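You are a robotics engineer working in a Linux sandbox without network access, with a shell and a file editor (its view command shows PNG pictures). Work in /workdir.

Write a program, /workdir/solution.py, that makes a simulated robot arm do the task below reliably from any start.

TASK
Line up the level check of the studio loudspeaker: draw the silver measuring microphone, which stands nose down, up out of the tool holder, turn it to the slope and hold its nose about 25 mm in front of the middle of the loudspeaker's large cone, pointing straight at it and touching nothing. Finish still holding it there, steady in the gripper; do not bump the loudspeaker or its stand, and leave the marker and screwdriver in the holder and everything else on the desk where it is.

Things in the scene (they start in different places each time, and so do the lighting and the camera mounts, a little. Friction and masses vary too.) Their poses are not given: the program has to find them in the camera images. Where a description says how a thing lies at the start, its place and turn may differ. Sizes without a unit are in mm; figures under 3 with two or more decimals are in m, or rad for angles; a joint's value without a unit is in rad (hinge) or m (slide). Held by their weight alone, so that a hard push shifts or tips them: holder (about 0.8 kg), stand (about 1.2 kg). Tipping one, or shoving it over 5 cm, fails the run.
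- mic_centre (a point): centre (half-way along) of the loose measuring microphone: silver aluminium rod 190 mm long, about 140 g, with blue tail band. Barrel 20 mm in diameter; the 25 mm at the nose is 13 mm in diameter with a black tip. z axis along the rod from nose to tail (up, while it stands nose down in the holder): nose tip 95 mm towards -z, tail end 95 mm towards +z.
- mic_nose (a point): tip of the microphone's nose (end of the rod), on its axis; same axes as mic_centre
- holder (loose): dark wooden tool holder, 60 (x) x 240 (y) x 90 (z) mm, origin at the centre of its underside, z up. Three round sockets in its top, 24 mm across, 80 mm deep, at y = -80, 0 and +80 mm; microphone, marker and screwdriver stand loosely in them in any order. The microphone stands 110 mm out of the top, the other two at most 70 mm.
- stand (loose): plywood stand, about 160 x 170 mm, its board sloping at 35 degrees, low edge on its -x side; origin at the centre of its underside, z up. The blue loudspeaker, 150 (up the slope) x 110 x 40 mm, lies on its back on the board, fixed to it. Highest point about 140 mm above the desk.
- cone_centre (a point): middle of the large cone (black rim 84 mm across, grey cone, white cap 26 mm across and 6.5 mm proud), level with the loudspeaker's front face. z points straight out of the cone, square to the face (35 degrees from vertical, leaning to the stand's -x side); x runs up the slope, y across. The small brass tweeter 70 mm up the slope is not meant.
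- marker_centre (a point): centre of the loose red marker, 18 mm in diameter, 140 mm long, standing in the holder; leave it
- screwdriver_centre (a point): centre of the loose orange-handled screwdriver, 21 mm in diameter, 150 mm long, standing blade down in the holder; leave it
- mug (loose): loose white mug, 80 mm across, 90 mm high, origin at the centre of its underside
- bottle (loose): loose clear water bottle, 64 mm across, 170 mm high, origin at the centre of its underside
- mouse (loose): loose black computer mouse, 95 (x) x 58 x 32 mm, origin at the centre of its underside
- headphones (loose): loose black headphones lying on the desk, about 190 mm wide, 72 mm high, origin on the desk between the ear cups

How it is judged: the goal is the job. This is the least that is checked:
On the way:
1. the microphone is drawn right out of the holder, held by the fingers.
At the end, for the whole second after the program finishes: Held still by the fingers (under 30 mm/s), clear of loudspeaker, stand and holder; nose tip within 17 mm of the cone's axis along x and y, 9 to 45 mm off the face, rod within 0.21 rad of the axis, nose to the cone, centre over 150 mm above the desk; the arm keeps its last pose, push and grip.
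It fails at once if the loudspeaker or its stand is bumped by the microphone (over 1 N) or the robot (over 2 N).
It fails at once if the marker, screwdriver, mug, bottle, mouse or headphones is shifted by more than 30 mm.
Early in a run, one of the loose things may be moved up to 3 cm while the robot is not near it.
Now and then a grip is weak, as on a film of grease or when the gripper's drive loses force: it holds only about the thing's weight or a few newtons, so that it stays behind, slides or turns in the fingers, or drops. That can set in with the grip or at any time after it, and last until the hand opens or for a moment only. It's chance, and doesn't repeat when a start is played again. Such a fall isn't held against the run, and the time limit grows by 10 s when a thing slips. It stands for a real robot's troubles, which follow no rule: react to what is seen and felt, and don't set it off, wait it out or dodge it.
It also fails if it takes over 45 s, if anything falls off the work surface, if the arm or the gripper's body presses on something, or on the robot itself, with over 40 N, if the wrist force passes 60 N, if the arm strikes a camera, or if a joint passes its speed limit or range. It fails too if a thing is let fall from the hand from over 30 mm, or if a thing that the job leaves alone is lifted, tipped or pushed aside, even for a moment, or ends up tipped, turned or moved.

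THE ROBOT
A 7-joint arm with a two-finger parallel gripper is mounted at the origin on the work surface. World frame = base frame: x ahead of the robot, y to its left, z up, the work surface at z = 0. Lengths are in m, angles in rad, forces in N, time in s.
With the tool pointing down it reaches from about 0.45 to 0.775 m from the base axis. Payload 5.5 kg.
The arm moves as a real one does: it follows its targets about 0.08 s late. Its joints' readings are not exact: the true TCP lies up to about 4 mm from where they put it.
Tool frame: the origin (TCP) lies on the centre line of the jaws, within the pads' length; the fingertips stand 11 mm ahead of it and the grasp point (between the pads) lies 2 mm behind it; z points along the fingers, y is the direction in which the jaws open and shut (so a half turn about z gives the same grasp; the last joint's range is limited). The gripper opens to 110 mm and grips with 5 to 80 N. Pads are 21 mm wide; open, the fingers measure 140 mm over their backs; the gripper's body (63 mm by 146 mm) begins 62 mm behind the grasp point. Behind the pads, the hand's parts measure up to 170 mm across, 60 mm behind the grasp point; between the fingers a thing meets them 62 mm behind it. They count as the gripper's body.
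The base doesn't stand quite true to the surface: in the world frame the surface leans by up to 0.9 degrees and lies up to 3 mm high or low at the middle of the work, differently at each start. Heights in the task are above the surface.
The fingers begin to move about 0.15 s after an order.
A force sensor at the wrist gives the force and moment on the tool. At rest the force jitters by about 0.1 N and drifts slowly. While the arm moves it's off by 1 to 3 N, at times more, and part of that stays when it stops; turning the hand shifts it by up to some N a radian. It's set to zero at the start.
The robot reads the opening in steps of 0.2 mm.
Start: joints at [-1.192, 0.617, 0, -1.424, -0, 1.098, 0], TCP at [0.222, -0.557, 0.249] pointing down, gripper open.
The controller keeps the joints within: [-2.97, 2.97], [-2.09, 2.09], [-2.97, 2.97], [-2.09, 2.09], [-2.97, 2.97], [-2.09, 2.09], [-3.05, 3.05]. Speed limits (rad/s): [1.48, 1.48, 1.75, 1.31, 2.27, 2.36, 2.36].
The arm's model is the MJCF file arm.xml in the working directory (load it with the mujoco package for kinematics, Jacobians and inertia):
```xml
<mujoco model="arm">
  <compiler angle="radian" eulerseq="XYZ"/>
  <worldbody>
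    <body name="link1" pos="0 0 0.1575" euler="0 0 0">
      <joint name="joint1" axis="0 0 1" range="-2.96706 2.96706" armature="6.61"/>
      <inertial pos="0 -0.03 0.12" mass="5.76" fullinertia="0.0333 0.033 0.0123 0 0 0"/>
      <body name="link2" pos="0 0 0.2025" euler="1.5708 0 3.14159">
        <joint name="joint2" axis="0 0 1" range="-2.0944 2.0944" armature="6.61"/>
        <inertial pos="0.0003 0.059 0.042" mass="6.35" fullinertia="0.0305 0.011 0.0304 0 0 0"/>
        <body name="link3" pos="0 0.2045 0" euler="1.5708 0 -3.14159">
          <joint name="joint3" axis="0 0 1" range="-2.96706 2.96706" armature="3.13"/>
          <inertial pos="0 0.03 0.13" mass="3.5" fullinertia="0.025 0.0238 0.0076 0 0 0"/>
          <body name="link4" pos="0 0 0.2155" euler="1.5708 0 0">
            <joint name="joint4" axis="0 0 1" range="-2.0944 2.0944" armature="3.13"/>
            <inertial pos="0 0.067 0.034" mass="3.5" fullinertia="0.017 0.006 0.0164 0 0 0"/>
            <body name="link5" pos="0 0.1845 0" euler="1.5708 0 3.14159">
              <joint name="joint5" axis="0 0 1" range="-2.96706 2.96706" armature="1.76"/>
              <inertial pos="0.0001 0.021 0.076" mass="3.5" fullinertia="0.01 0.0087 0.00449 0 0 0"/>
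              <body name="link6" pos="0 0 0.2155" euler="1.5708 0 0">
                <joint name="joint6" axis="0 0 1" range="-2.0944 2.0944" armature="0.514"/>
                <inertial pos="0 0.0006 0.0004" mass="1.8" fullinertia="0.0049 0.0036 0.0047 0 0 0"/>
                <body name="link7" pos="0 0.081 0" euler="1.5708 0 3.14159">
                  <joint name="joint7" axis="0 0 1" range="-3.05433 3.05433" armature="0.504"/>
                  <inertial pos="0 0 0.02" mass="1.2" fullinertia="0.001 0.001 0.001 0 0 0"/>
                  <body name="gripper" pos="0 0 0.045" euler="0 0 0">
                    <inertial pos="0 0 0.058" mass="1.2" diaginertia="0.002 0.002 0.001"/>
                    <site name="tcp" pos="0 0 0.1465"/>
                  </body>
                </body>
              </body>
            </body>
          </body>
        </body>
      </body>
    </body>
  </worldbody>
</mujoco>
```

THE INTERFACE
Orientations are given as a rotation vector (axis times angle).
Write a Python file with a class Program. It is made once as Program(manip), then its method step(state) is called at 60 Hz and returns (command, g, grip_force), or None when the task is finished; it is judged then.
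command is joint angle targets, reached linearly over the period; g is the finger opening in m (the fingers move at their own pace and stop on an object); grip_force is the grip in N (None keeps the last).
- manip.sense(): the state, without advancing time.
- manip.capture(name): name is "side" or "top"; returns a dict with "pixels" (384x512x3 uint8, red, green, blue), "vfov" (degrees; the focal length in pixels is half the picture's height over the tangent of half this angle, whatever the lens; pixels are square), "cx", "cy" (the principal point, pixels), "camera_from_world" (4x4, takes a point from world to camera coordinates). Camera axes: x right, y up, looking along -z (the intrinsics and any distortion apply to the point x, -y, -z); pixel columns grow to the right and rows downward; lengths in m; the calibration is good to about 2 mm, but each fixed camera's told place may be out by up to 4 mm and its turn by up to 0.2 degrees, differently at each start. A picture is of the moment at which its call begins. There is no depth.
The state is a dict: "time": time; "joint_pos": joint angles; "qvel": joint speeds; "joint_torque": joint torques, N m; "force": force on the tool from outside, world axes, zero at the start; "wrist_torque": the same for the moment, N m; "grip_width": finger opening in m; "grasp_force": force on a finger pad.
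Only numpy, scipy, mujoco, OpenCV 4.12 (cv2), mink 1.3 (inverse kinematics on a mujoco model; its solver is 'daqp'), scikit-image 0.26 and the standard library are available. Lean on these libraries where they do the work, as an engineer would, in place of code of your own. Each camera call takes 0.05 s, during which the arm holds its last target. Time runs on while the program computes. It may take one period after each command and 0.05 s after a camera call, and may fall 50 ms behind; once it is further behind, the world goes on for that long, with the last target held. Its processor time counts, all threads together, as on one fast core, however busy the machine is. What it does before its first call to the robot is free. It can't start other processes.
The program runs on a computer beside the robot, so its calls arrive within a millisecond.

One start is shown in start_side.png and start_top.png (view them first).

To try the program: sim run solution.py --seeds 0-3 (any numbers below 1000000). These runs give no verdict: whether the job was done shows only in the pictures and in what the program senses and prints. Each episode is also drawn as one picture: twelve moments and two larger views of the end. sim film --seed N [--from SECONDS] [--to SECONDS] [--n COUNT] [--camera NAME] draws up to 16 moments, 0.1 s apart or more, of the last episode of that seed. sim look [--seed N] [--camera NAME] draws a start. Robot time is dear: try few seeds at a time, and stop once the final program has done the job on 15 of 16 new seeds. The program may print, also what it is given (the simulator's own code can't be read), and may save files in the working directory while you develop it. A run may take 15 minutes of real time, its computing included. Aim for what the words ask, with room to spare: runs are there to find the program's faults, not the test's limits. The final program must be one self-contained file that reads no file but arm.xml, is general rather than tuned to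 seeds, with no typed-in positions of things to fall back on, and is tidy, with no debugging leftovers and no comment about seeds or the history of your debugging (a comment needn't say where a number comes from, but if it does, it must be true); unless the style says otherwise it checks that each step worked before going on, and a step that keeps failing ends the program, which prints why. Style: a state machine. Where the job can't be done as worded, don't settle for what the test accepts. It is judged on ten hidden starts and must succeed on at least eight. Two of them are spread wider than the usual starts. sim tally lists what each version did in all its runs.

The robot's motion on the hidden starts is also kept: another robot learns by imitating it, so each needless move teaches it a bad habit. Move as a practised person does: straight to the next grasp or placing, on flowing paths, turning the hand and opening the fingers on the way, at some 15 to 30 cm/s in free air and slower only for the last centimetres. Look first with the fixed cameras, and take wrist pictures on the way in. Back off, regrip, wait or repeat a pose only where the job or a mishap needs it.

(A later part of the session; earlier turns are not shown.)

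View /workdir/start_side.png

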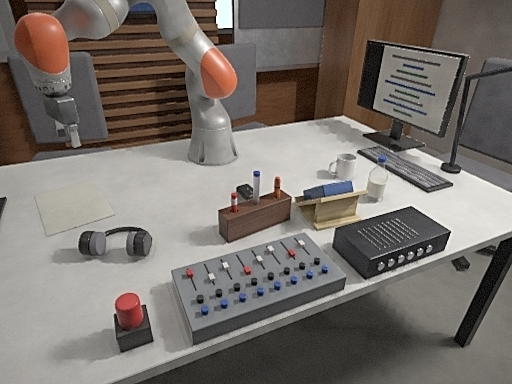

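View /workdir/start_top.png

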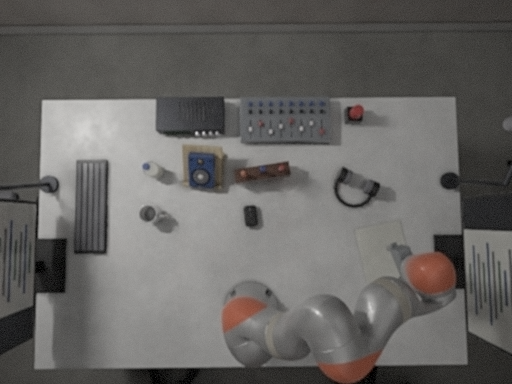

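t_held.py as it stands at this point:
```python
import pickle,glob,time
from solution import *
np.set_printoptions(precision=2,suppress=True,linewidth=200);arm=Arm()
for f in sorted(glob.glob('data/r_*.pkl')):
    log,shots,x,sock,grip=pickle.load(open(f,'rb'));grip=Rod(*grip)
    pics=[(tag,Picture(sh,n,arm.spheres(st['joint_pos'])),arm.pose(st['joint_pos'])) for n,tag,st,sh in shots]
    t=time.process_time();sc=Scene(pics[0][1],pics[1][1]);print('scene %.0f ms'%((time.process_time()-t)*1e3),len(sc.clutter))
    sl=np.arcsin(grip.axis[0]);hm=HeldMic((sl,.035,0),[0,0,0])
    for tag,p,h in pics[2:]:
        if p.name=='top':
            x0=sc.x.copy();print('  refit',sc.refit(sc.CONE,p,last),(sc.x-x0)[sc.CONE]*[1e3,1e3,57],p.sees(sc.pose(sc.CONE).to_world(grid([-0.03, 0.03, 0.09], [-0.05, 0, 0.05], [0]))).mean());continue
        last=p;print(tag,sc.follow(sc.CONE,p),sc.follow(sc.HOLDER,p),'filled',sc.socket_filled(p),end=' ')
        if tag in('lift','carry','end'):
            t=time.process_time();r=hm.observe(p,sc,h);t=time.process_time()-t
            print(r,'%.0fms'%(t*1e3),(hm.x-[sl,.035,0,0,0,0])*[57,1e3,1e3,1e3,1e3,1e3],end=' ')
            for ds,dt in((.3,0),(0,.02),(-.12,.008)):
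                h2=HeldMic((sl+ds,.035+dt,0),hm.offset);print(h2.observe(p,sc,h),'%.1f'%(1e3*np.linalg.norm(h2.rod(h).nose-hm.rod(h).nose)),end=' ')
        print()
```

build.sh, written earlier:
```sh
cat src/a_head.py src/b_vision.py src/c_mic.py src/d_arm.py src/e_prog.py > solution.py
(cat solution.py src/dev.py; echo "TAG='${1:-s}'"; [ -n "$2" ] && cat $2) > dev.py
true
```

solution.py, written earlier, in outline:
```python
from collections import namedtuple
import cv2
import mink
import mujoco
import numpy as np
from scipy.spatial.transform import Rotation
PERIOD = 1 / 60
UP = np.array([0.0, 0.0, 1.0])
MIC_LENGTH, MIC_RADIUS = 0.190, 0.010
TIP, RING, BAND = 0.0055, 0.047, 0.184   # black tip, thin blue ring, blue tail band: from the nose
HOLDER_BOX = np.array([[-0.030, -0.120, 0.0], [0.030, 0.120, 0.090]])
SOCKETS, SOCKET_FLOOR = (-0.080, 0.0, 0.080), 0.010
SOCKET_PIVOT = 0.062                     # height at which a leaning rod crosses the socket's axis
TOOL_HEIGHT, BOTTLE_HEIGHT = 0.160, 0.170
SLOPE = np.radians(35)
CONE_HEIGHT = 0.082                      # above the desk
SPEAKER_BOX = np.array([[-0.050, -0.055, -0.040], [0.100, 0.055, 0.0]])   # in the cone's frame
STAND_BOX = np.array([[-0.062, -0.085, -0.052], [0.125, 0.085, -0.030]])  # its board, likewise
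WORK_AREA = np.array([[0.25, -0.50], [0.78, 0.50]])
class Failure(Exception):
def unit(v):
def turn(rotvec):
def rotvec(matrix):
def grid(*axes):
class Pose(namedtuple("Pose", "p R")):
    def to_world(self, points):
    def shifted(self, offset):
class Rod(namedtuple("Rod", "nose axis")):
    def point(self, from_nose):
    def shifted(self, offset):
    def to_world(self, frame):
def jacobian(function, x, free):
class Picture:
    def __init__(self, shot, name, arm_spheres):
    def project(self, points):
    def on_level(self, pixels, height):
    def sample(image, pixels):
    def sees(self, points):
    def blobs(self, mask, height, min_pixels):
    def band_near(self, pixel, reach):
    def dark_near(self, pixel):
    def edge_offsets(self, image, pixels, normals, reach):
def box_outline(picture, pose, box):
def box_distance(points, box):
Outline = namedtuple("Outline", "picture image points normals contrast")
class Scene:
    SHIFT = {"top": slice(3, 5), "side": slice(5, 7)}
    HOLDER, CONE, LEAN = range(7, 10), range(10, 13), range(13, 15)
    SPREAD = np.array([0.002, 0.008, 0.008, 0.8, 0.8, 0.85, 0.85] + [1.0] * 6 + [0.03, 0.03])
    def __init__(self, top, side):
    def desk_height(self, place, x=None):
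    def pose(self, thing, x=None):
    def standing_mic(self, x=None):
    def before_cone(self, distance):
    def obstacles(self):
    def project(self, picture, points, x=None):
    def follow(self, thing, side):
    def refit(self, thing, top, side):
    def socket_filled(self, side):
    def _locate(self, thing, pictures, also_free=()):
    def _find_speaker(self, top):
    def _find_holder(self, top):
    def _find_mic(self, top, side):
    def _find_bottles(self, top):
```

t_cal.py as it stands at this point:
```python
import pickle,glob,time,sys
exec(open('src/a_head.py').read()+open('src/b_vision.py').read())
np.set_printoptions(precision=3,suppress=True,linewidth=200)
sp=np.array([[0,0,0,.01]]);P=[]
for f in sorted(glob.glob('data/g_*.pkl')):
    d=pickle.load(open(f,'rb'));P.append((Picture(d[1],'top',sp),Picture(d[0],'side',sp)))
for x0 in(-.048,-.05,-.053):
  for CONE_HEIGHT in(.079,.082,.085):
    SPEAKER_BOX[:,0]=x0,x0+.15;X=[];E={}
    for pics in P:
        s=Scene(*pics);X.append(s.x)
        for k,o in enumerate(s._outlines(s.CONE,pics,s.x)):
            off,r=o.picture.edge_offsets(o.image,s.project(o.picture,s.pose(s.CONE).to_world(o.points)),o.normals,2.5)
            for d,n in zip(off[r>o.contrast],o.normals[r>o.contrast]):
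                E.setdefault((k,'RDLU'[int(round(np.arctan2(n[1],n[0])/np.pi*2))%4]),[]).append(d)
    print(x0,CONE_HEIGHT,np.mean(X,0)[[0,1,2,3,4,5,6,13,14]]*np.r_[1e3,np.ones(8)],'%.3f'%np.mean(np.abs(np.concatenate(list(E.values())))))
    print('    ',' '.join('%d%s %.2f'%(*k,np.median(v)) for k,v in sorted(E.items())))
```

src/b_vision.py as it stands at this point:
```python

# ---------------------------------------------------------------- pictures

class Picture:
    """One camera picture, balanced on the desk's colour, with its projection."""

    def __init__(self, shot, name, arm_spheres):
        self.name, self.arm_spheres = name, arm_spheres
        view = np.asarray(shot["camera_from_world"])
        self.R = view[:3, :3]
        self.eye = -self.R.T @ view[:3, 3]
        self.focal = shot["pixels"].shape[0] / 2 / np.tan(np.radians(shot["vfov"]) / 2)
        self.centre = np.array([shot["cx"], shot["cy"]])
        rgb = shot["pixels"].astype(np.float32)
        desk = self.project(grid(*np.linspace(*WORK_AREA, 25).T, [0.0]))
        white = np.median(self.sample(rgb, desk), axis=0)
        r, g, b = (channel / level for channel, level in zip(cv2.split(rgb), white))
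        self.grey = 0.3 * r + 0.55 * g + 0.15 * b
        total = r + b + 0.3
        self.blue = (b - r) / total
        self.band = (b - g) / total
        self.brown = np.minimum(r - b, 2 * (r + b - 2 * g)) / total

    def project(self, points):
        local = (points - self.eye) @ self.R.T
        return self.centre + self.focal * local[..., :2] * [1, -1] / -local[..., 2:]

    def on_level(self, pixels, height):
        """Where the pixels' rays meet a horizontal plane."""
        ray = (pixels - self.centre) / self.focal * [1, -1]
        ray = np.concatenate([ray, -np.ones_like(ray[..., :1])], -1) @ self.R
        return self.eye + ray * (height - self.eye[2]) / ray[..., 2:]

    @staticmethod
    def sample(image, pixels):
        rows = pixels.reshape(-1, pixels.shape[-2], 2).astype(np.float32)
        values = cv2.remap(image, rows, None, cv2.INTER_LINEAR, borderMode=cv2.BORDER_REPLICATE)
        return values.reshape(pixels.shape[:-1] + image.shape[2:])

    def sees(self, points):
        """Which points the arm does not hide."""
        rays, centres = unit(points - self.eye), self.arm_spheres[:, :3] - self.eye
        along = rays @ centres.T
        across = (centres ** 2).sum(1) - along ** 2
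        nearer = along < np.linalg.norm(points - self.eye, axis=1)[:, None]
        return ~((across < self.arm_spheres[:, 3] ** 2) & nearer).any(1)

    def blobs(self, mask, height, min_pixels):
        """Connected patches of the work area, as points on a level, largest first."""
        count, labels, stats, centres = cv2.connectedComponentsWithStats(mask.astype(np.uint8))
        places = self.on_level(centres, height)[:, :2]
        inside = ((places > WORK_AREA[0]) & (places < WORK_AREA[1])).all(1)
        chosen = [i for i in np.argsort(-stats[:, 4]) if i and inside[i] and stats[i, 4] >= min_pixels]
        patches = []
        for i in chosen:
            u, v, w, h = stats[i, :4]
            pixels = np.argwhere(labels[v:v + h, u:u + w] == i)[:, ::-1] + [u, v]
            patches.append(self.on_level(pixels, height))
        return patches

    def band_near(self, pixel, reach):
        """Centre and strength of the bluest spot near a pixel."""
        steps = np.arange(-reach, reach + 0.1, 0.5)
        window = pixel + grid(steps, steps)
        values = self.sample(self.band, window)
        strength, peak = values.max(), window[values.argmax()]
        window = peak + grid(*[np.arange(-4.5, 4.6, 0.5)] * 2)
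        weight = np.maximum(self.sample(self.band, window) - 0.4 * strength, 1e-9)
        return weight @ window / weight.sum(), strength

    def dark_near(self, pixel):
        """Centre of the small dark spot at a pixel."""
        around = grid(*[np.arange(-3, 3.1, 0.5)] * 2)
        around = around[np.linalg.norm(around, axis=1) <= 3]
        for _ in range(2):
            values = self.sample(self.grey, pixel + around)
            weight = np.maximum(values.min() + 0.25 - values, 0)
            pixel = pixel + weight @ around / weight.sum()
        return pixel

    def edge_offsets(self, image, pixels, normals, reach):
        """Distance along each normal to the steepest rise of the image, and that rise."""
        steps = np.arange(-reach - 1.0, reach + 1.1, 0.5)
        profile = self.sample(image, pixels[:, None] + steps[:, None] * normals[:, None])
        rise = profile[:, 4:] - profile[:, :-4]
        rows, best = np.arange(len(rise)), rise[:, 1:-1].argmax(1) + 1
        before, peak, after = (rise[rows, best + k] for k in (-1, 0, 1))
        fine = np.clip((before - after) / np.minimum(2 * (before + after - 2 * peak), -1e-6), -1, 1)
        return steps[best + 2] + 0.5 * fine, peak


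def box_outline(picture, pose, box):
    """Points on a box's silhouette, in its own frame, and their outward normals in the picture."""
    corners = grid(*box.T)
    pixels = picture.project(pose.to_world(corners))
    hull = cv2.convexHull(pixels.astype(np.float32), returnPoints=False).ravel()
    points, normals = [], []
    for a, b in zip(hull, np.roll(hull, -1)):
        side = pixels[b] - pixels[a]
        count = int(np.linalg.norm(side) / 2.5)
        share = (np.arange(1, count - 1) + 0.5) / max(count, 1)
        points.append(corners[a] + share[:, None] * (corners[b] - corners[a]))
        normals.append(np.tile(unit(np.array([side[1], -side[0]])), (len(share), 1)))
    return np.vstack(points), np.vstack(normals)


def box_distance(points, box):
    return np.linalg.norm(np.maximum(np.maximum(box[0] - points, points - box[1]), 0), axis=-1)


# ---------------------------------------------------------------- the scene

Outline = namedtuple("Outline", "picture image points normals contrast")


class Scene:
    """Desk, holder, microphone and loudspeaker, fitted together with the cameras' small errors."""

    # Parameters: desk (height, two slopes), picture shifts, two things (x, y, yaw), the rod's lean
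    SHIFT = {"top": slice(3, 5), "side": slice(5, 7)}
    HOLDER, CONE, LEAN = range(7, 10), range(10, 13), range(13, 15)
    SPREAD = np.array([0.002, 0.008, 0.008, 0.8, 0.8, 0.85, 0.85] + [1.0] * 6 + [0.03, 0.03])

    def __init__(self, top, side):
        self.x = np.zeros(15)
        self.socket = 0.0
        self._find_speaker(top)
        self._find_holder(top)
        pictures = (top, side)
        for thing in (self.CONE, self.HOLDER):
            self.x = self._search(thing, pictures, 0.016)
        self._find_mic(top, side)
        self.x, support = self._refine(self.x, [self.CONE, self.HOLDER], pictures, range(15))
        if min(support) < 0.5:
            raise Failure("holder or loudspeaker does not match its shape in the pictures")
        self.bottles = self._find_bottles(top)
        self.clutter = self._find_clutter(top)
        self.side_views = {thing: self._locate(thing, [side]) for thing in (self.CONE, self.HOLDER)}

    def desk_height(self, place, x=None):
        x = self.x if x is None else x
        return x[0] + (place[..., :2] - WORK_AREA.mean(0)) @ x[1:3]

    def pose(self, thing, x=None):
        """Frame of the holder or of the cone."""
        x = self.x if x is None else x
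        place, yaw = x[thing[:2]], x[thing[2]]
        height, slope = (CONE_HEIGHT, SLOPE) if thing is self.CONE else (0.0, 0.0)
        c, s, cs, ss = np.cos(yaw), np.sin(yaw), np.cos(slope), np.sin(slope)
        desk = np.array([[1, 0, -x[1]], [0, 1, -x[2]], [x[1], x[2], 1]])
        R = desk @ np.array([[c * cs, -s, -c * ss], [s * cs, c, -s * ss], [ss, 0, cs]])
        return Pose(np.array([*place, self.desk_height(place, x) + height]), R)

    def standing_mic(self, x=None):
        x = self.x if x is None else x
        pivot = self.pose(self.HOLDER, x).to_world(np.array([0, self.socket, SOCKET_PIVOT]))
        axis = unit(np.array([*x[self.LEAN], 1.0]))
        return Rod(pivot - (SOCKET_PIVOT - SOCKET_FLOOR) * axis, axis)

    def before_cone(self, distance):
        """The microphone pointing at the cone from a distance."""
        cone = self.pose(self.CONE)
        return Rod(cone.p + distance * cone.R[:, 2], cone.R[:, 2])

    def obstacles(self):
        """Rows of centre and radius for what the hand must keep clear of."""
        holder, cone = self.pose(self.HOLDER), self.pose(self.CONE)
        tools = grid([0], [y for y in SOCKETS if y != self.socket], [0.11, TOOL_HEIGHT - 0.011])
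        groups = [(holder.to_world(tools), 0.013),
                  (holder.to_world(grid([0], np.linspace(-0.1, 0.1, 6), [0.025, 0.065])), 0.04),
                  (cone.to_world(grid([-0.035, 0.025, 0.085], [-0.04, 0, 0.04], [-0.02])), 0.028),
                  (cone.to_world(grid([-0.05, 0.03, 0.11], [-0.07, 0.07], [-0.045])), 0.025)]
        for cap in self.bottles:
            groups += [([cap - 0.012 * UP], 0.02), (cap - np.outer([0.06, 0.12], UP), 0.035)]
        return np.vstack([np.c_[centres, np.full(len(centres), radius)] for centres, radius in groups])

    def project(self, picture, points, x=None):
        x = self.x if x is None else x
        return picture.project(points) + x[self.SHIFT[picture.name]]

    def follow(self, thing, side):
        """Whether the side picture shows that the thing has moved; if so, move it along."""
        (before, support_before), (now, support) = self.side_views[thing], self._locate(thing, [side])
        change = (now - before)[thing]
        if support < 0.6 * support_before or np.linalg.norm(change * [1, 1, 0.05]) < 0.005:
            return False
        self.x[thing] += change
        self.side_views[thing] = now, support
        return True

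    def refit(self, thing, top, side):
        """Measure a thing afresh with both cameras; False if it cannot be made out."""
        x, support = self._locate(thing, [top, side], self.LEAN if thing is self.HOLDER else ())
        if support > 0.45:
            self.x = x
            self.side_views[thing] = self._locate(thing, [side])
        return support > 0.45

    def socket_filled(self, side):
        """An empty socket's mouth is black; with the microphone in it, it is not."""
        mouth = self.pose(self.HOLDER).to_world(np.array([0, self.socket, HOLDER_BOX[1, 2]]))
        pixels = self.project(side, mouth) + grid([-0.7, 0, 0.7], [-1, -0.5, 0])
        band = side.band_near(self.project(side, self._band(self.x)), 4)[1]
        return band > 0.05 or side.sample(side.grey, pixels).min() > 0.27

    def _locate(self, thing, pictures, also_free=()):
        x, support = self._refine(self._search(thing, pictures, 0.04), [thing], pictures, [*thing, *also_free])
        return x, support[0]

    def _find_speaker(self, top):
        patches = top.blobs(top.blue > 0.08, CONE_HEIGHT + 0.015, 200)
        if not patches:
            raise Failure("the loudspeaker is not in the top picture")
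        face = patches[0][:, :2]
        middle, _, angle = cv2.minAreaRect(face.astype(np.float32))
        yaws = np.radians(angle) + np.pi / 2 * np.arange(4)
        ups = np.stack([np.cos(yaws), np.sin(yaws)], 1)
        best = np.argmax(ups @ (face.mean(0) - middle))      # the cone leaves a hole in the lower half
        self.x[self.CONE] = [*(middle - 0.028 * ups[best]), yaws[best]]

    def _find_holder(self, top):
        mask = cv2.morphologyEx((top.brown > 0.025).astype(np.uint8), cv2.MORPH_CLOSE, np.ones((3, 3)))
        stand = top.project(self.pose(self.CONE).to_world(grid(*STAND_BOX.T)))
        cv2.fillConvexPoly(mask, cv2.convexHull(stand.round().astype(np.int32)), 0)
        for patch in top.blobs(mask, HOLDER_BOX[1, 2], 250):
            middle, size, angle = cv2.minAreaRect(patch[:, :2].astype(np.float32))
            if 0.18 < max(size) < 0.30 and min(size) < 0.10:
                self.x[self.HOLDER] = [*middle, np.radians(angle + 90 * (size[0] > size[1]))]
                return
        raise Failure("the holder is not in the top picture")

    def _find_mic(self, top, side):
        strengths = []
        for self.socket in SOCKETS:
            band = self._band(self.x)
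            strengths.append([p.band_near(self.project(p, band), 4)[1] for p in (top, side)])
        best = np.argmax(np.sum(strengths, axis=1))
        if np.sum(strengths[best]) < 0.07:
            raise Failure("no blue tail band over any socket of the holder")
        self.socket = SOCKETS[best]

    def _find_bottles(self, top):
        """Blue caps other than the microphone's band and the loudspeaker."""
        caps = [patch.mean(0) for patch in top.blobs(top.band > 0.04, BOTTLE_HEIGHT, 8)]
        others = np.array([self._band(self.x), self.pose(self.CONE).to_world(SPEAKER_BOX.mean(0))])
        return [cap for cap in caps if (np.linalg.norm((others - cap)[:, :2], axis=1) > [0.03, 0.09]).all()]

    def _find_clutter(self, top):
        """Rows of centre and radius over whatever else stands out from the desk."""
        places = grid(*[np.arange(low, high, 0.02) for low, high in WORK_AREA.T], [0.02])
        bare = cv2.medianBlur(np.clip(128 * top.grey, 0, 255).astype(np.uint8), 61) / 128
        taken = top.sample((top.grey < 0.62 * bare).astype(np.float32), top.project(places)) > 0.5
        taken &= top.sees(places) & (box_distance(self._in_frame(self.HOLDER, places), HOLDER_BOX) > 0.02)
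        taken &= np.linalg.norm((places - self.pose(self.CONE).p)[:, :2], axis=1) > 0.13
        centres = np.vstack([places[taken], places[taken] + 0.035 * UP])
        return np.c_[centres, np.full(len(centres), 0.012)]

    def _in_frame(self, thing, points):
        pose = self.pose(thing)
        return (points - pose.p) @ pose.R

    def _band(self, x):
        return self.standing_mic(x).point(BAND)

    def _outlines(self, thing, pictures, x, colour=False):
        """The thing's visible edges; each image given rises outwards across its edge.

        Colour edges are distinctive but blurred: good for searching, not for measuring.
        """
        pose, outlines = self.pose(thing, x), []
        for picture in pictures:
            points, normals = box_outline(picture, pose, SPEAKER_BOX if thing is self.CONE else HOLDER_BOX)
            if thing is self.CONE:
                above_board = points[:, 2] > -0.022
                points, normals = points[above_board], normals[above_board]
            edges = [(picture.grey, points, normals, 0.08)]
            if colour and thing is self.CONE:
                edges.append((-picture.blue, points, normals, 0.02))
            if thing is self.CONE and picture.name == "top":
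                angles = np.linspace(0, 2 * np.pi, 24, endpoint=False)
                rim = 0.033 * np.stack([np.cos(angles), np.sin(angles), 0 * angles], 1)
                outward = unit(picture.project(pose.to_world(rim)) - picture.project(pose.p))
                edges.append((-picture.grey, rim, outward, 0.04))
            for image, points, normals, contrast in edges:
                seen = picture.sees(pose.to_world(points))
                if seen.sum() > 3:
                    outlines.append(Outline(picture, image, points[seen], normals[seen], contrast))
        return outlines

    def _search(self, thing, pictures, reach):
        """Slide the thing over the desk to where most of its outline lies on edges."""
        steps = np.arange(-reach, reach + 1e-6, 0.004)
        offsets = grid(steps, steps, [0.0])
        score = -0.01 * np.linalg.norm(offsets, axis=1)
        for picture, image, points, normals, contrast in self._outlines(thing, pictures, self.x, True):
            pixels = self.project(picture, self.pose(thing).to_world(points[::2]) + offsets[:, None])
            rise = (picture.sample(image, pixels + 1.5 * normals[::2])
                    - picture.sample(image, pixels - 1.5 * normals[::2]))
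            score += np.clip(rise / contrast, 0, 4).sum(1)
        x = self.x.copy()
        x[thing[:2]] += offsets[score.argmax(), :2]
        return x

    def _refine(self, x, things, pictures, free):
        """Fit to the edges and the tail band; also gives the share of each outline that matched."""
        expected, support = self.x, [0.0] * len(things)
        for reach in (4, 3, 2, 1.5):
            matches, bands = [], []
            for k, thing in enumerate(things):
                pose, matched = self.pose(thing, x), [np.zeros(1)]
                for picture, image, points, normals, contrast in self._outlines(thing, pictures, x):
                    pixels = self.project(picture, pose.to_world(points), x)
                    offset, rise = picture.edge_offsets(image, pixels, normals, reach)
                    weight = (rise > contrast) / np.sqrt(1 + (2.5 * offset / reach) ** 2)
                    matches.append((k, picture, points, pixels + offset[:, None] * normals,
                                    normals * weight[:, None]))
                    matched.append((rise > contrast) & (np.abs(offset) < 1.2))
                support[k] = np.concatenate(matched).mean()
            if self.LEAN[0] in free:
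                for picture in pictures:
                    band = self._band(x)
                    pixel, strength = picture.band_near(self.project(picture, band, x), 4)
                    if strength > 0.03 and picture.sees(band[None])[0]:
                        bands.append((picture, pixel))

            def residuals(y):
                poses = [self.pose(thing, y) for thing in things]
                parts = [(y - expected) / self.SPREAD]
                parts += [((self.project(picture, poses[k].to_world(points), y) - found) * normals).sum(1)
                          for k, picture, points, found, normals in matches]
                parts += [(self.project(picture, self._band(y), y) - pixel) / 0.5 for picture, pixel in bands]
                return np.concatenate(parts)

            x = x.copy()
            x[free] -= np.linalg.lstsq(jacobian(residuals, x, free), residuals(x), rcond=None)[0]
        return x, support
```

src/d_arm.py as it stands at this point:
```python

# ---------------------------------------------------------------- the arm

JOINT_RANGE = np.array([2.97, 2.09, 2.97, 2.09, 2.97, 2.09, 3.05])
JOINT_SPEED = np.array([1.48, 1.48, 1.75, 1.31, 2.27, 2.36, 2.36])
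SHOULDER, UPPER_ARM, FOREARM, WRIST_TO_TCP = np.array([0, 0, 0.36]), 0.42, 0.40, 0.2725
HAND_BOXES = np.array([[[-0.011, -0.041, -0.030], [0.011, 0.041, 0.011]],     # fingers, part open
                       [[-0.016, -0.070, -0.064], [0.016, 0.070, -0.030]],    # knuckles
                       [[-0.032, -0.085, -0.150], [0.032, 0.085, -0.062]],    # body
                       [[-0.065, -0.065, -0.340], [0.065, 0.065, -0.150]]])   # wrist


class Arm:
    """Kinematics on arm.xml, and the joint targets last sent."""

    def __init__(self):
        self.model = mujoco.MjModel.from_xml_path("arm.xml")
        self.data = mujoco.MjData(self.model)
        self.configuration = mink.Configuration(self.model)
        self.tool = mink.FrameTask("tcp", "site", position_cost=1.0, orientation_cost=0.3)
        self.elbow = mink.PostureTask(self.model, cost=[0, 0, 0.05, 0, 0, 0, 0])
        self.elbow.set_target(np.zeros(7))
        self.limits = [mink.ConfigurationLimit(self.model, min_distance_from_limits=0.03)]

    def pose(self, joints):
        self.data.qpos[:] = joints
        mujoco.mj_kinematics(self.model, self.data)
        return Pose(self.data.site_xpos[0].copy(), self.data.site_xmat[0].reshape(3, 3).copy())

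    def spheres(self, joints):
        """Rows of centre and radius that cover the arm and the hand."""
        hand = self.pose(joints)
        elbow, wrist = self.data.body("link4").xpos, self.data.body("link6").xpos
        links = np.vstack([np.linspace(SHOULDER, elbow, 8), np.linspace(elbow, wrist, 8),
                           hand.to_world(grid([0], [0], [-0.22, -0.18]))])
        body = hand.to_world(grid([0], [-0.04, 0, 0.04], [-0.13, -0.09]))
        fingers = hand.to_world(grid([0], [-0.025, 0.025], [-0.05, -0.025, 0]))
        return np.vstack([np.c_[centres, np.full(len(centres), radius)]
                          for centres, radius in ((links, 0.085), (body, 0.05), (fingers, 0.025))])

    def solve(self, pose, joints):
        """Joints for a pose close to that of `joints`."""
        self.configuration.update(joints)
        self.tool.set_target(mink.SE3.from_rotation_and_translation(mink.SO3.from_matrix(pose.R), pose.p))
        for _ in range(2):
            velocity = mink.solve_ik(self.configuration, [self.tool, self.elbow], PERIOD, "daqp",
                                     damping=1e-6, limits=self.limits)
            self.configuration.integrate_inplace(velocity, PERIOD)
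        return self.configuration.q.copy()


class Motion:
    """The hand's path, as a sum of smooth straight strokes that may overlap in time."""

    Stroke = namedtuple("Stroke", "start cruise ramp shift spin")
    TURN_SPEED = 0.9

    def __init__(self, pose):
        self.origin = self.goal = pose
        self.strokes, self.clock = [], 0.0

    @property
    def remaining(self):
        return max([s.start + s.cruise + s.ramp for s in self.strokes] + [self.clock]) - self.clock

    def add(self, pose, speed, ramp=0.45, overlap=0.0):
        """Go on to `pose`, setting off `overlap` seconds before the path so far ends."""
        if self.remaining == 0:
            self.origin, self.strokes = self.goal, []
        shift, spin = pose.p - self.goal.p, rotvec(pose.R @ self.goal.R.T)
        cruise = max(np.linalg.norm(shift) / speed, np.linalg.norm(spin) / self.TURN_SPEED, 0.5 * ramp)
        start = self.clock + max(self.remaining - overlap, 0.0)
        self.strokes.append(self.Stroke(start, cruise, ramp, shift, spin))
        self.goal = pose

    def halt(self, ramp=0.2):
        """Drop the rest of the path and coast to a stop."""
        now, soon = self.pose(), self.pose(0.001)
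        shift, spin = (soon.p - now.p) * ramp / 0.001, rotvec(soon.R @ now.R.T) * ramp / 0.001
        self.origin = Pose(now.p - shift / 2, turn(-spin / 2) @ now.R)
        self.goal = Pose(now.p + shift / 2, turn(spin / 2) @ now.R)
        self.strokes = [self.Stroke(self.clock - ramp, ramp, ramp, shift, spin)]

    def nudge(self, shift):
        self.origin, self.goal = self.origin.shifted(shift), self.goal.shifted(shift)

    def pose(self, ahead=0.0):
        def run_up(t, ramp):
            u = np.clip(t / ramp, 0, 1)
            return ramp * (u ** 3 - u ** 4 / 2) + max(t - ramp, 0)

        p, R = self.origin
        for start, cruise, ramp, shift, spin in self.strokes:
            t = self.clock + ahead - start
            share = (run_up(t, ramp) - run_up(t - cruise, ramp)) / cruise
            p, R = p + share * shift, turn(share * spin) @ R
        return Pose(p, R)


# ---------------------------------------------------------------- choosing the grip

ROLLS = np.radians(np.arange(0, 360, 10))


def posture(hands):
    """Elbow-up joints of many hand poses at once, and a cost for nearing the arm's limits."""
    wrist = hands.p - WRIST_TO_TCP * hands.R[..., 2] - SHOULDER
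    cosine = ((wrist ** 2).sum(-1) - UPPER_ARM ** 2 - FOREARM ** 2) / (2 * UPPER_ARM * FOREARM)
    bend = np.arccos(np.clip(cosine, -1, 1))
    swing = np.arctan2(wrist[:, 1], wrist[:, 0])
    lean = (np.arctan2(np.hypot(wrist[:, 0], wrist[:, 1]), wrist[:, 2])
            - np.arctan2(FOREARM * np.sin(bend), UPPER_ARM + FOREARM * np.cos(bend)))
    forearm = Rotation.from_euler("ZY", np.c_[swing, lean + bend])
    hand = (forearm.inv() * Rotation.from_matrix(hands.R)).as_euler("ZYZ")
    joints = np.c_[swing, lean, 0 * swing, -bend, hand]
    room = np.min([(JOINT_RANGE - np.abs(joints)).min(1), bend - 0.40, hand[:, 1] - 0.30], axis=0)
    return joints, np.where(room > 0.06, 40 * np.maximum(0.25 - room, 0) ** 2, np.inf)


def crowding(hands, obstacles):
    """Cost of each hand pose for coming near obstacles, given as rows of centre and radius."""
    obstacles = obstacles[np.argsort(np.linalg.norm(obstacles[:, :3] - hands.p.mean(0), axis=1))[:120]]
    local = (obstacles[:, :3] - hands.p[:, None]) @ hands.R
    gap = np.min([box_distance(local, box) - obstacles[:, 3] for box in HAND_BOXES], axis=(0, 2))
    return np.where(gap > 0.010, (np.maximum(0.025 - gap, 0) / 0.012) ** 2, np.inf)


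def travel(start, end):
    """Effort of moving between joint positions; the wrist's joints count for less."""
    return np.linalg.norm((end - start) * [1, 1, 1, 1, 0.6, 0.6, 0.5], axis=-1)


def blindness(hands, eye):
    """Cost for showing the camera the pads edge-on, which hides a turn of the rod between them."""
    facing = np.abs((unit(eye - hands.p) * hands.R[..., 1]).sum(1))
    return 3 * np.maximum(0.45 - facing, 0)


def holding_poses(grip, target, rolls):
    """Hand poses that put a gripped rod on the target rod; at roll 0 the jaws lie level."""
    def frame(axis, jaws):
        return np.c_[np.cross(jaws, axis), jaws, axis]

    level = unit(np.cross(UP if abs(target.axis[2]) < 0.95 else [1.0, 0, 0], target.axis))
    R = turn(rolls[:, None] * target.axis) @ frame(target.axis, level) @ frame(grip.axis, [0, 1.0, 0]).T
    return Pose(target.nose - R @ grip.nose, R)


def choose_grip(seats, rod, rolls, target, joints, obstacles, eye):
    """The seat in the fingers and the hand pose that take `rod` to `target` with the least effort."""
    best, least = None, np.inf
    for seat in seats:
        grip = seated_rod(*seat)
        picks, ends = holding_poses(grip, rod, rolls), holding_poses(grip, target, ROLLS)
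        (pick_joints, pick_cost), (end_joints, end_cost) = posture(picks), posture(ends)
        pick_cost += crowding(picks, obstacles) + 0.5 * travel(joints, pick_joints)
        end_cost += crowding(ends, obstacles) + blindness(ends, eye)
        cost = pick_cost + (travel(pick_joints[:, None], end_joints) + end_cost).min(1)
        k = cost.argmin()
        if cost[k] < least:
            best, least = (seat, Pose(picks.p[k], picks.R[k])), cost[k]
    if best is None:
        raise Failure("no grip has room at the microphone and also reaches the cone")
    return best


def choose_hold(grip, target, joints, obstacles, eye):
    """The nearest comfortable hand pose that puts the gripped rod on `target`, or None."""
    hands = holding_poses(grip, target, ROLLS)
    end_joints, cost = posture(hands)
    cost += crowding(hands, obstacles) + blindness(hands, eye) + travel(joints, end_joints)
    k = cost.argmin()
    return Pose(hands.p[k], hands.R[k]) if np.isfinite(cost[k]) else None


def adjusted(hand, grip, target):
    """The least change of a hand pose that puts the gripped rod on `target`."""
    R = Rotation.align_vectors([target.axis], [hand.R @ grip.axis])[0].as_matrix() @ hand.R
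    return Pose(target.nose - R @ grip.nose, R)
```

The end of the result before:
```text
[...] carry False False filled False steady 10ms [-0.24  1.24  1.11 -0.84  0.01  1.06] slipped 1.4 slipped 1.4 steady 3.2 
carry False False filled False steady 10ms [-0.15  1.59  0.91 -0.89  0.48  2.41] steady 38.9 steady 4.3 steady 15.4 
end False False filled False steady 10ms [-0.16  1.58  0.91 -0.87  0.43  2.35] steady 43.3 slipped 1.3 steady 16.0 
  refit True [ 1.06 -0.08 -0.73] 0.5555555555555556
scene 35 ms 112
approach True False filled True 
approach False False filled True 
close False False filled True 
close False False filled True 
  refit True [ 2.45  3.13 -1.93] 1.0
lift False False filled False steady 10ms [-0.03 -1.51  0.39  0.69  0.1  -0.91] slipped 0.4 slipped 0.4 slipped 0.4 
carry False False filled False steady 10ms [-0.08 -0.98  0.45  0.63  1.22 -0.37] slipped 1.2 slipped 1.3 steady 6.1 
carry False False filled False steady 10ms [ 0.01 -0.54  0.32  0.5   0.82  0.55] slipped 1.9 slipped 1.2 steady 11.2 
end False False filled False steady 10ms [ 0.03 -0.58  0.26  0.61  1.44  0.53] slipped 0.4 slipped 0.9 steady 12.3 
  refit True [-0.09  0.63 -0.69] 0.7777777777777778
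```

```bash
cd /workdir; cat > t_f.py <<'E'
import pickle,glob,time
from solution import *
np.set_printoptions(precision=3,suppress=True,linewidth=200);arm=Arm()
f=sorted(glob.glob('data/r_*.pkl'))[0]
log,shots,x,sock,grip=pickle.load(open(f,'rb'))
pics=[(tag,Picture(sh,n,arm.spheres(st['joint_pos'])),sh) for n,tag,st,sh in shots]
sc=Scene(pics[0][1],pics[1][1]);ims=[];c0=sc.pose(sc.CONE).p
for tag,p,sh in pics:
    if p.name=='top':
        if ims: sc.refit(sc.CONE,p,last)
    else: last=p;print(sc.follow(sc.CONE,p),sc.side_views[sc.CONE][1],end='')
    print(tag,p.name,sc.x[sc.CONE])
    c=p.project(c0).astype(int)-[35,40]
    im=cv2.resize(sh['pixels'][c[1]:c[1]+70,c[0]:c[0]+80],None,fx=5,fy=5,interpolation=cv2.INTER_CUBIC)
    for o in sc._outlines(sc.CONE,[p],sc.x):
        for u in sc.project(p,sc.pose(sc.CONE).to_world(o.points)): cv2.circle(im,((u-c+.5)*5).astype(int),1,(0,255,0),-1)
    ims.append(im)
cv2.imwrite('v.png',np.vstack([np.hstack(ims[i:i+4]) for i in(0,4,8)])[...,::-1])
E
python t_f.py
```

View /workdir/v.png

```text
 top [ 0.512 -0.119  0.087]
False 0.9444444444444444 side [ 0.512 -0.119  0.087]
True 0.6842105263157895approach side [ 0.508 -0.122  0.18 ]
True 0.6666666666666666approach side [ 0.502 -0.138  0.333]
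False 0.6666666666666666close side [ 0.502 -0.138  0.333]
False 0.6666666666666666close side [ 0.502 -0.138  0.333]
close top [ 0.515 -0.136  0.116]
True 0.75lift side [ 0.511 -0.129  0.181]
True 0.65carry side [ 0.5   -0.128  0.348]
False 0.65carry side [ 0.5   -0.128  0.348]
False 0.65end side [ 0.5   -0.128  0.348]
end top [ 0.5   -0.128  0.348]
```

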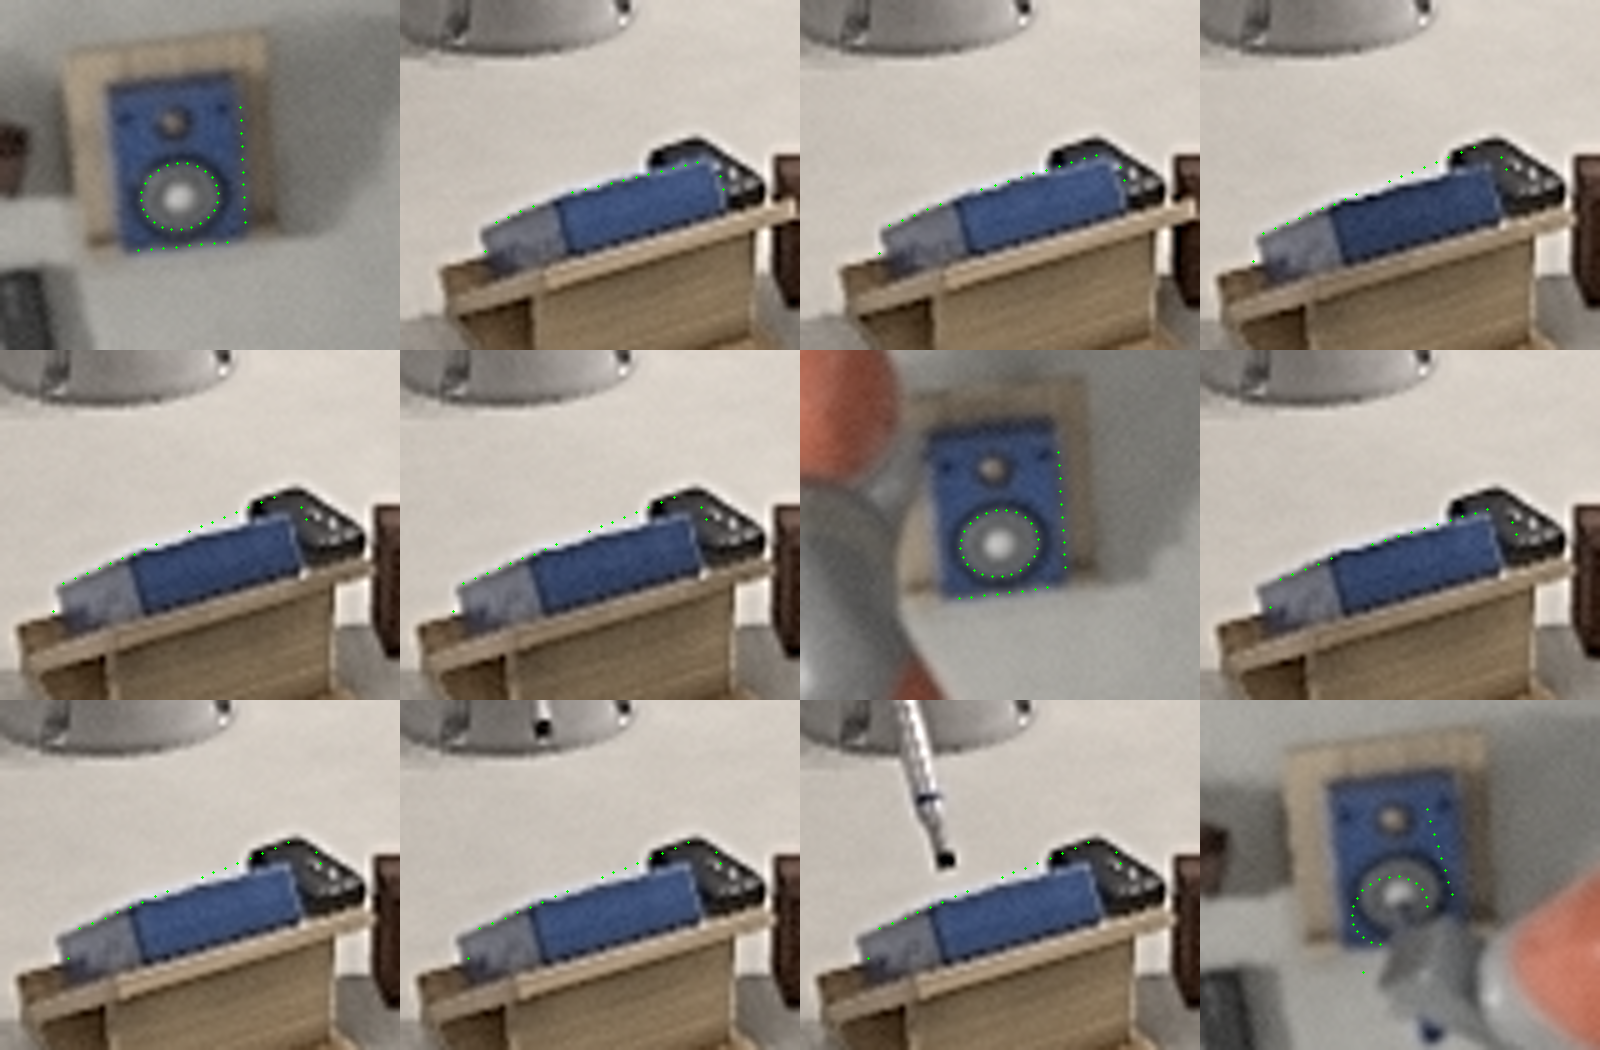

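```bash
cd /workdir; python - <<'E'
s=open('src/b_vision.py').read()
a=s.index("    def follow(");b=s.index("    def socket_filled")
s=s[:a]+'''    def follow(self, thing, side):
        """Whether the thing's colours have moved in the side picture; if so, move it along."""
        patch, (u, v), place = self.looks[thing]
        reach, (height, width) = 18, patch.shape
        padded = cv2.copyMakeBorder(side.blue, *[reach] * 4, cv2.BORDER_REPLICATE)
        match = cv2.matchTemplate(padded[v:v + height + 2 * reach, u:u + width + 2 * reach], patch,
                                  cv2.TM_CCOEFF_NORMED)
        _, best, _, peak = cv2.minMaxLoc(cv2.resize(match, None, fx=8, fy=8, interpolation=cv2.INTER_CUBIC))
        shift = (np.array(peak) + 0.5) / 8 - 0.5 - reach
        middle = self.pose(thing).to_world(self._box(thing).mean(0))
        ends = side.on_level(side.project(middle) + np.array([[0, 0], shift]), middle[2])
        place = place + (ends[1] - ends[0])[:2]
        moved = best > 0.6 and np.linalg.norm(place - self.x[thing[:2]]) > 0.004
        if moved:
            self.x[thing[:2]] = place
        return moved

    def refit(self, thing, top, side):
        """Measure a thing afresh with both cameras; False if it cannot be made out."""
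        free = [*thing, *(self.LEAN if thing is self.HOLDER else ())]
        x, (support,) = self._refine(self._search(thing, (top, side), 0.04), [thing], (top, side), free)
        if support > 0.45:
            self.x = x
            self._remember(thing, side)
        return support > 0.45

'''+s[b:]
a=s.index("    def _locate(");b=s.index("    def _find_speaker")
s=s[:a]+'''    def _box(self, thing):
        return SPEAKER_BOX if thing is self.CONE else HOLDER_BOX

    def _remember(self, thing, side):
        pixels = self.project(side, self.pose(thing).to_world(grid(*self._box(thing).T)))
        (u0, v0), (u1, v1) = np.maximum(pixels.min(0) - 4, 0).astype(int), (pixels.max(0) + 5).astype(int)
        self.looks[thing] = side.blue[v0:v1, u0:u1], (u0, v0), self.x[thing[:2]]

'''+s[b:]
s=s.replace('''        self.side_views = {thing: self._locate(thing, [side]) for thing in (self.CONE, self.HOLDER)}
''','''        self.looks = {}
        for thing in (self.CONE, self.HOLDER):
            self._remember(thing, side)
''')
s=s.replace('''box_outline(picture, pose, SPEAKER_BOX if thing is self.CONE else HOLDER_BOX)
            if thing is self.CONE:
                above_board = points[:, 2] > -0.022
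                points, normals = points[above_board], normals[above_board]
''','''box_outline(picture, pose, self._box(thing))
            if thing is self.CONE:
                clear_of_board = (points[:, 2] > -0.022) | (picture.name == "top") & (points[:, 0] < 0.09)
                points, normals = points[clear_of_board], normals[clear_of_board]
''')
s=s.replace('''                angles = np.linspace(0, 2 * np.pi, 24, endpoint=False)
                rim = 0.033 * np.stack([np.cos(angles), np.sin(angles), 0 * angles], 1)
                outward = unit(picture.project(pose.to_world(rim)) - picture.project(pose.p))
                edges.append((-picture.grey, rim, outward, 0.04))
''','''                for centre, radius, count in DRIVERS:
                    angles = np.linspace(0, 2 * np.pi, count, endpoint=False)
                    rim = centre + radius * np.stack([np.cos(angles), np.sin(angles), 0 * angles], 1)
                    outward = unit(picture.project(pose.to_world(rim)) - picture.project(pose.to_world(centre)))
                    edges.append((-picture.grey, rim, outward, 0.04))
''')
s=s.replace('''Outline = namedtuple(''','''# Grey cone and brass tweeter, each inside a black rim: centre, radius, points to sample
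DRIVERS = [(np.zeros(3), 0.033, 24), (np.array([0.070, 0, 0.002]), 0.008, 10)]
Outline = namedtuple(''')
s=s.replace("+ [1.0] * 6 +","+ [1.0, 1.0, 0.1] * 2 +")
s=s.replace("for reach in (4, 3, 2, 1.5)","for reach in (3.5, 2.5, 2, 1.5)")
open('src/b_vision.py','w').write(s)
s=open('src/d_arm.py').read()
s=s.replace("0.45 - facing","0.6 - facing")
open('src/d_arm.py','w').write(s)
E
sh build.sh; sed -i 's/,sc.side_views\[sc.CONE\]\[1\]//' t_f.py; python t_f.py; python t_held.py | cut -c1-100;  python t_cal.py | sed -n 9,10p; sim run dev.py --seeds 0-5
```

```text
 top [ 0.513 -0.119  0.082]
False side [ 0.513 -0.119  0.082]
Falseapproach side [ 0.513 -0.119  0.082]
Trueapproach side [ 0.516 -0.136  0.082]
Falseclose side [ 0.516 -0.136  0.082]
Falseclose side [ 0.516 -0.136  0.082]
close top [ 0.515 -0.136  0.098]
Falselift side [ 0.515 -0.136  0.098]
Falsecarry side [ 0.515 -0.136  0.098]
Falsecarry side [ 0.515 -0.136  0.098]
Falseend side [ 0.515 -0.136  0.098]
end top [ 0.515 -0.136  0.084]
scene 28 ms 72
approach False False filled True 
approach True False filled True 
close False False filled True 
close False False filled True 
  refit True [-0.5   0.3   0.88] 1.0
lift False False filled False steady 9ms [-0.09  0.07  0.32  0.1   0.19  0.04] slipped 0.1 slipped 0
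carry False False filled False steady 9ms [-0.11  0.38  0.34  0.08  0.68  0.52] slipped 0.5 slipped 
carry False False filled False steady 9ms [-0.07  0.89  0.21 -0.08  0.11  1.31] slipped 2.5 slipped 
end False False filled False steady 9ms [-0.07  0.77  0.07  0.17  0.66  1.24] slipped 0.5 slipped 2.
  refit True [ 0.27  0.08 -0.78] 0.7777777777777778
scene 29 ms 100
approach True False filled True 
approach False False filled True 
close False False filled True 
close False False filled True 
  refit True [-1.01 -0.1  -0.91] 1.0
lift False False filled False steady 9ms [-0.13 -0.64  0.85  0.34  0.38 -0.38] slipped 0.4 slipped 0
carry False False filled False steady 10ms [-0.18  0.3   1.1   0.59  0.69  0.46] slipped 1.0 slipped
carry False False filled False steady 9ms [0.08 0.23 0.32 1.33 2.21 1.34] steady 40.7 slipped 3.7 st
end False False filled False steady 9ms [0.11 0.25 0.2  1.3  2.55 1.73] steady 38.5 slipped 1.3 stea
  refit True [-0.07 -0.09 -0.04] 0.3333333333333333
scene 30 ms 92
approach False False filled True 
approach False False filled True 
close True False filled True 
close False False filled True 
  refit True [-2.6   2.29 -0.88] 1.0
lift False False filled True steady 9ms [-0.28  0.62  1.12 -0.05  0.8   0.37] slipped 0.4 slipped 0.
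carry False True filled False steady 9ms [-0.22  1.12  1.12 -0.8  -0.    0.98] slipped 1.4 slipped 1
carry False False filled False steady 10ms [-0.13  1.44  0.89 -0.8   0.54  2.34] steady 38.8 steady 
end False False filled False steady 9ms [-0.14  1.43  0.9  -0.78  0.46  2.25] steady 43.3 slipped 1.
  refit True [ 0.89 -0.13 -0.47] 0.5555555555555556
scene 29 ms 112
approach True False filled True 
approach False False filled True 
close False False filled True 
close False False filled True 
  refit True [ 0.56 -1.49  0.39] 1.0
lift False False filled False steady 10ms [-0.02 -1.52  0.36  0.68  0.09 -0.91] slipped 0.4 slipped 
carry False False filled False steady 9ms [-0.07 -0.98  0.42  0.61  1.17 -0.36] slipped 1.2 slipped 
carry False False filled False steady 9ms [ 0.03 -0.54  0.29  0.48  0.77  0.55] slipped 2.0 slipped 
end False False filled False steady 9ms [ 0.05 -0.58  0.23  0.59  1.4   0.53] slipped 0.3 slipped 0.
  refit True [-0.15  0.14 -0.32] 0.7777777777777778
-0.05 0.082 [-0.636  0.002  0.003  0.195 -0.459 -0.038  0.037  0.005 -0.001] 0.456
     0D 0.17 0L -0.76 0R -0.25 1D 0.08 1L 0.16 1R -0.11 1U 0.01 2D -1.01 2L 0.08 2R -0.70 2U 0.47 3L -0.06 3R -0.26 3U -0.04
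seed 0: ran (23.18 s)
  peaks (forces smoothed over 0.04 s; joint_speed as a share of its limit): {'wrist_N': 3.78, 'joint_speed': 0.44}
  printed:
    4.5 s: the stand has moved
    8.0 s: the microphone has shifted in the fingers
    8.3 s: putting the microphone back to grip it afresh
    21.8 s: holding the nose 0.2 mm and 0.001 rad from the aim
    survey@0.00 approach@0.05 descend@3.65 close@4.57 lift@5.05 carry@6.15 check_grip@7.95 put_back@8.33 insert@12.05 release@14.08 seek@14.33 approach@15.45 descend@16.17 close@17.03 lift@17.52 carry@18.62 present@20.42
    data/s_1799224466495079676.pkl cpu max 78 med 0.0 seat [0.785 0.035 0.   ] held [ 0.79 36.34 -0.15  0.12 -1.05  0.61] measured True
seed 1: ran (10.92 s)
  peaks (forces smoothed over 0.04 s; joint_speed as a share of its limit): {'wrist_N': 3.4, 'joint_speed': 0.39}
  printed:
    4.5 s: the stand has moved
    9.6 s: holding the nose 2.0 mm and 0.001 rad from the aim
    survey@0.00 approach@0.05 descend@3.60 close@4.52 lift@5.05 carry@6.17 present@8.12
    data/s_1799224450667411246.pkl cpu max 77 med 0.0 seat [0.785 0.035 0.   ] held [ 0.78 36.94 -0.16 -3.19 -1.06  1.56] measured True
seed 2: ran (11.0 s)
  peaks (forces smoothed over 0.04 s; joint_speed as a share of its limit): {'wrist_N': 3.67, 'joint_speed': 0.38}
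  printed:
    4.6 s: the stand has moved
    9.7 s: holding the nose 0.3 mm and 0.001 rad from the aim
    survey@0.00 approach@0.05 descend@3.70 close@4.63 lift@5.12 carry@6.22 present@8.25
    data/s_1799224451469627309.pkl cpu max 79 med 0.0 seat [0.785 0.035 0.   ] held [ 0.78 34.96  0.27  0.56 -0.5   0.26] measured True
seed 3: ran (10.98 s)
  peaks (forces smoothed over 0.04 s; joint_speed as a share of its limit): {'wrist_N': 3.46, 'joint_speed': 0.42}
  printed:
    4.7 s: the stand has moved
    9.6 s: holding the nose 1.4 mm and 0.001 rad from the aim
    survey@0.00 approach@0.05 descend@3.77 close@4.70 lift@5.18 carry@6.30 present@8.22
    data/s_1799224450245101074.pkl cpu max 87 med 0.0 seat [0.785 0.035 0.   ] held [ 0.78 35.47 -0.26 -1.16  0.23  0.63] measured True
seed 4: ran (3.03 s)
  peaks (forces smoothed over 0.04 s; joint_speed as a share of its limit): {'wrist_N': 5.84, 'joint_speed': 0.47}
  printed:
    Stopped at 1.7 s: the path leaves the arm's reach
    survey@0.00 approach@0.05
    data/s_1799224453406463435.pkl cpu max 72 med 0.0 seat [1.178 0.035 0.   ] held None measured True
seed 5: ran (10.42 s)
  peaks (forces smoothed over 0.04 s; joint_speed as a share of its limit): {'wrist_N': 3.37, 'joint_speed': 0.33}
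  printed:
    7.6 s: the stand has moved
    9.1 s: holding the nose 2.1 mm and 0.001 rad from the aim
    survey@0.00 approach@0.05 descend@2.88 close@3.77 lift@4.28 carry@5.42 present@7.68
    data/s_1799224460558970471.pkl cpu max 70 med 0.0 seat [0.785 0.035 0.   ] held [ 0.79 36.5  -1.04 -3.86 -2.22  1.78] measured True
seed 0 drawn, picture: /workdir/pics/film_22_0.png
seed 1 drawn, picture: /workdir/pics/film_22_1.png
seed 2 drawn, picture: /workdir/pics/film_22_2.png
seed 3 drawn, picture: /workdir/pics/film_22_3.png
seed 4 drawn, picture: /workdir/pics/film_22_4.png
seed 5 drawn, picture: /workdir/pics/film_22_5.png
6 run
```

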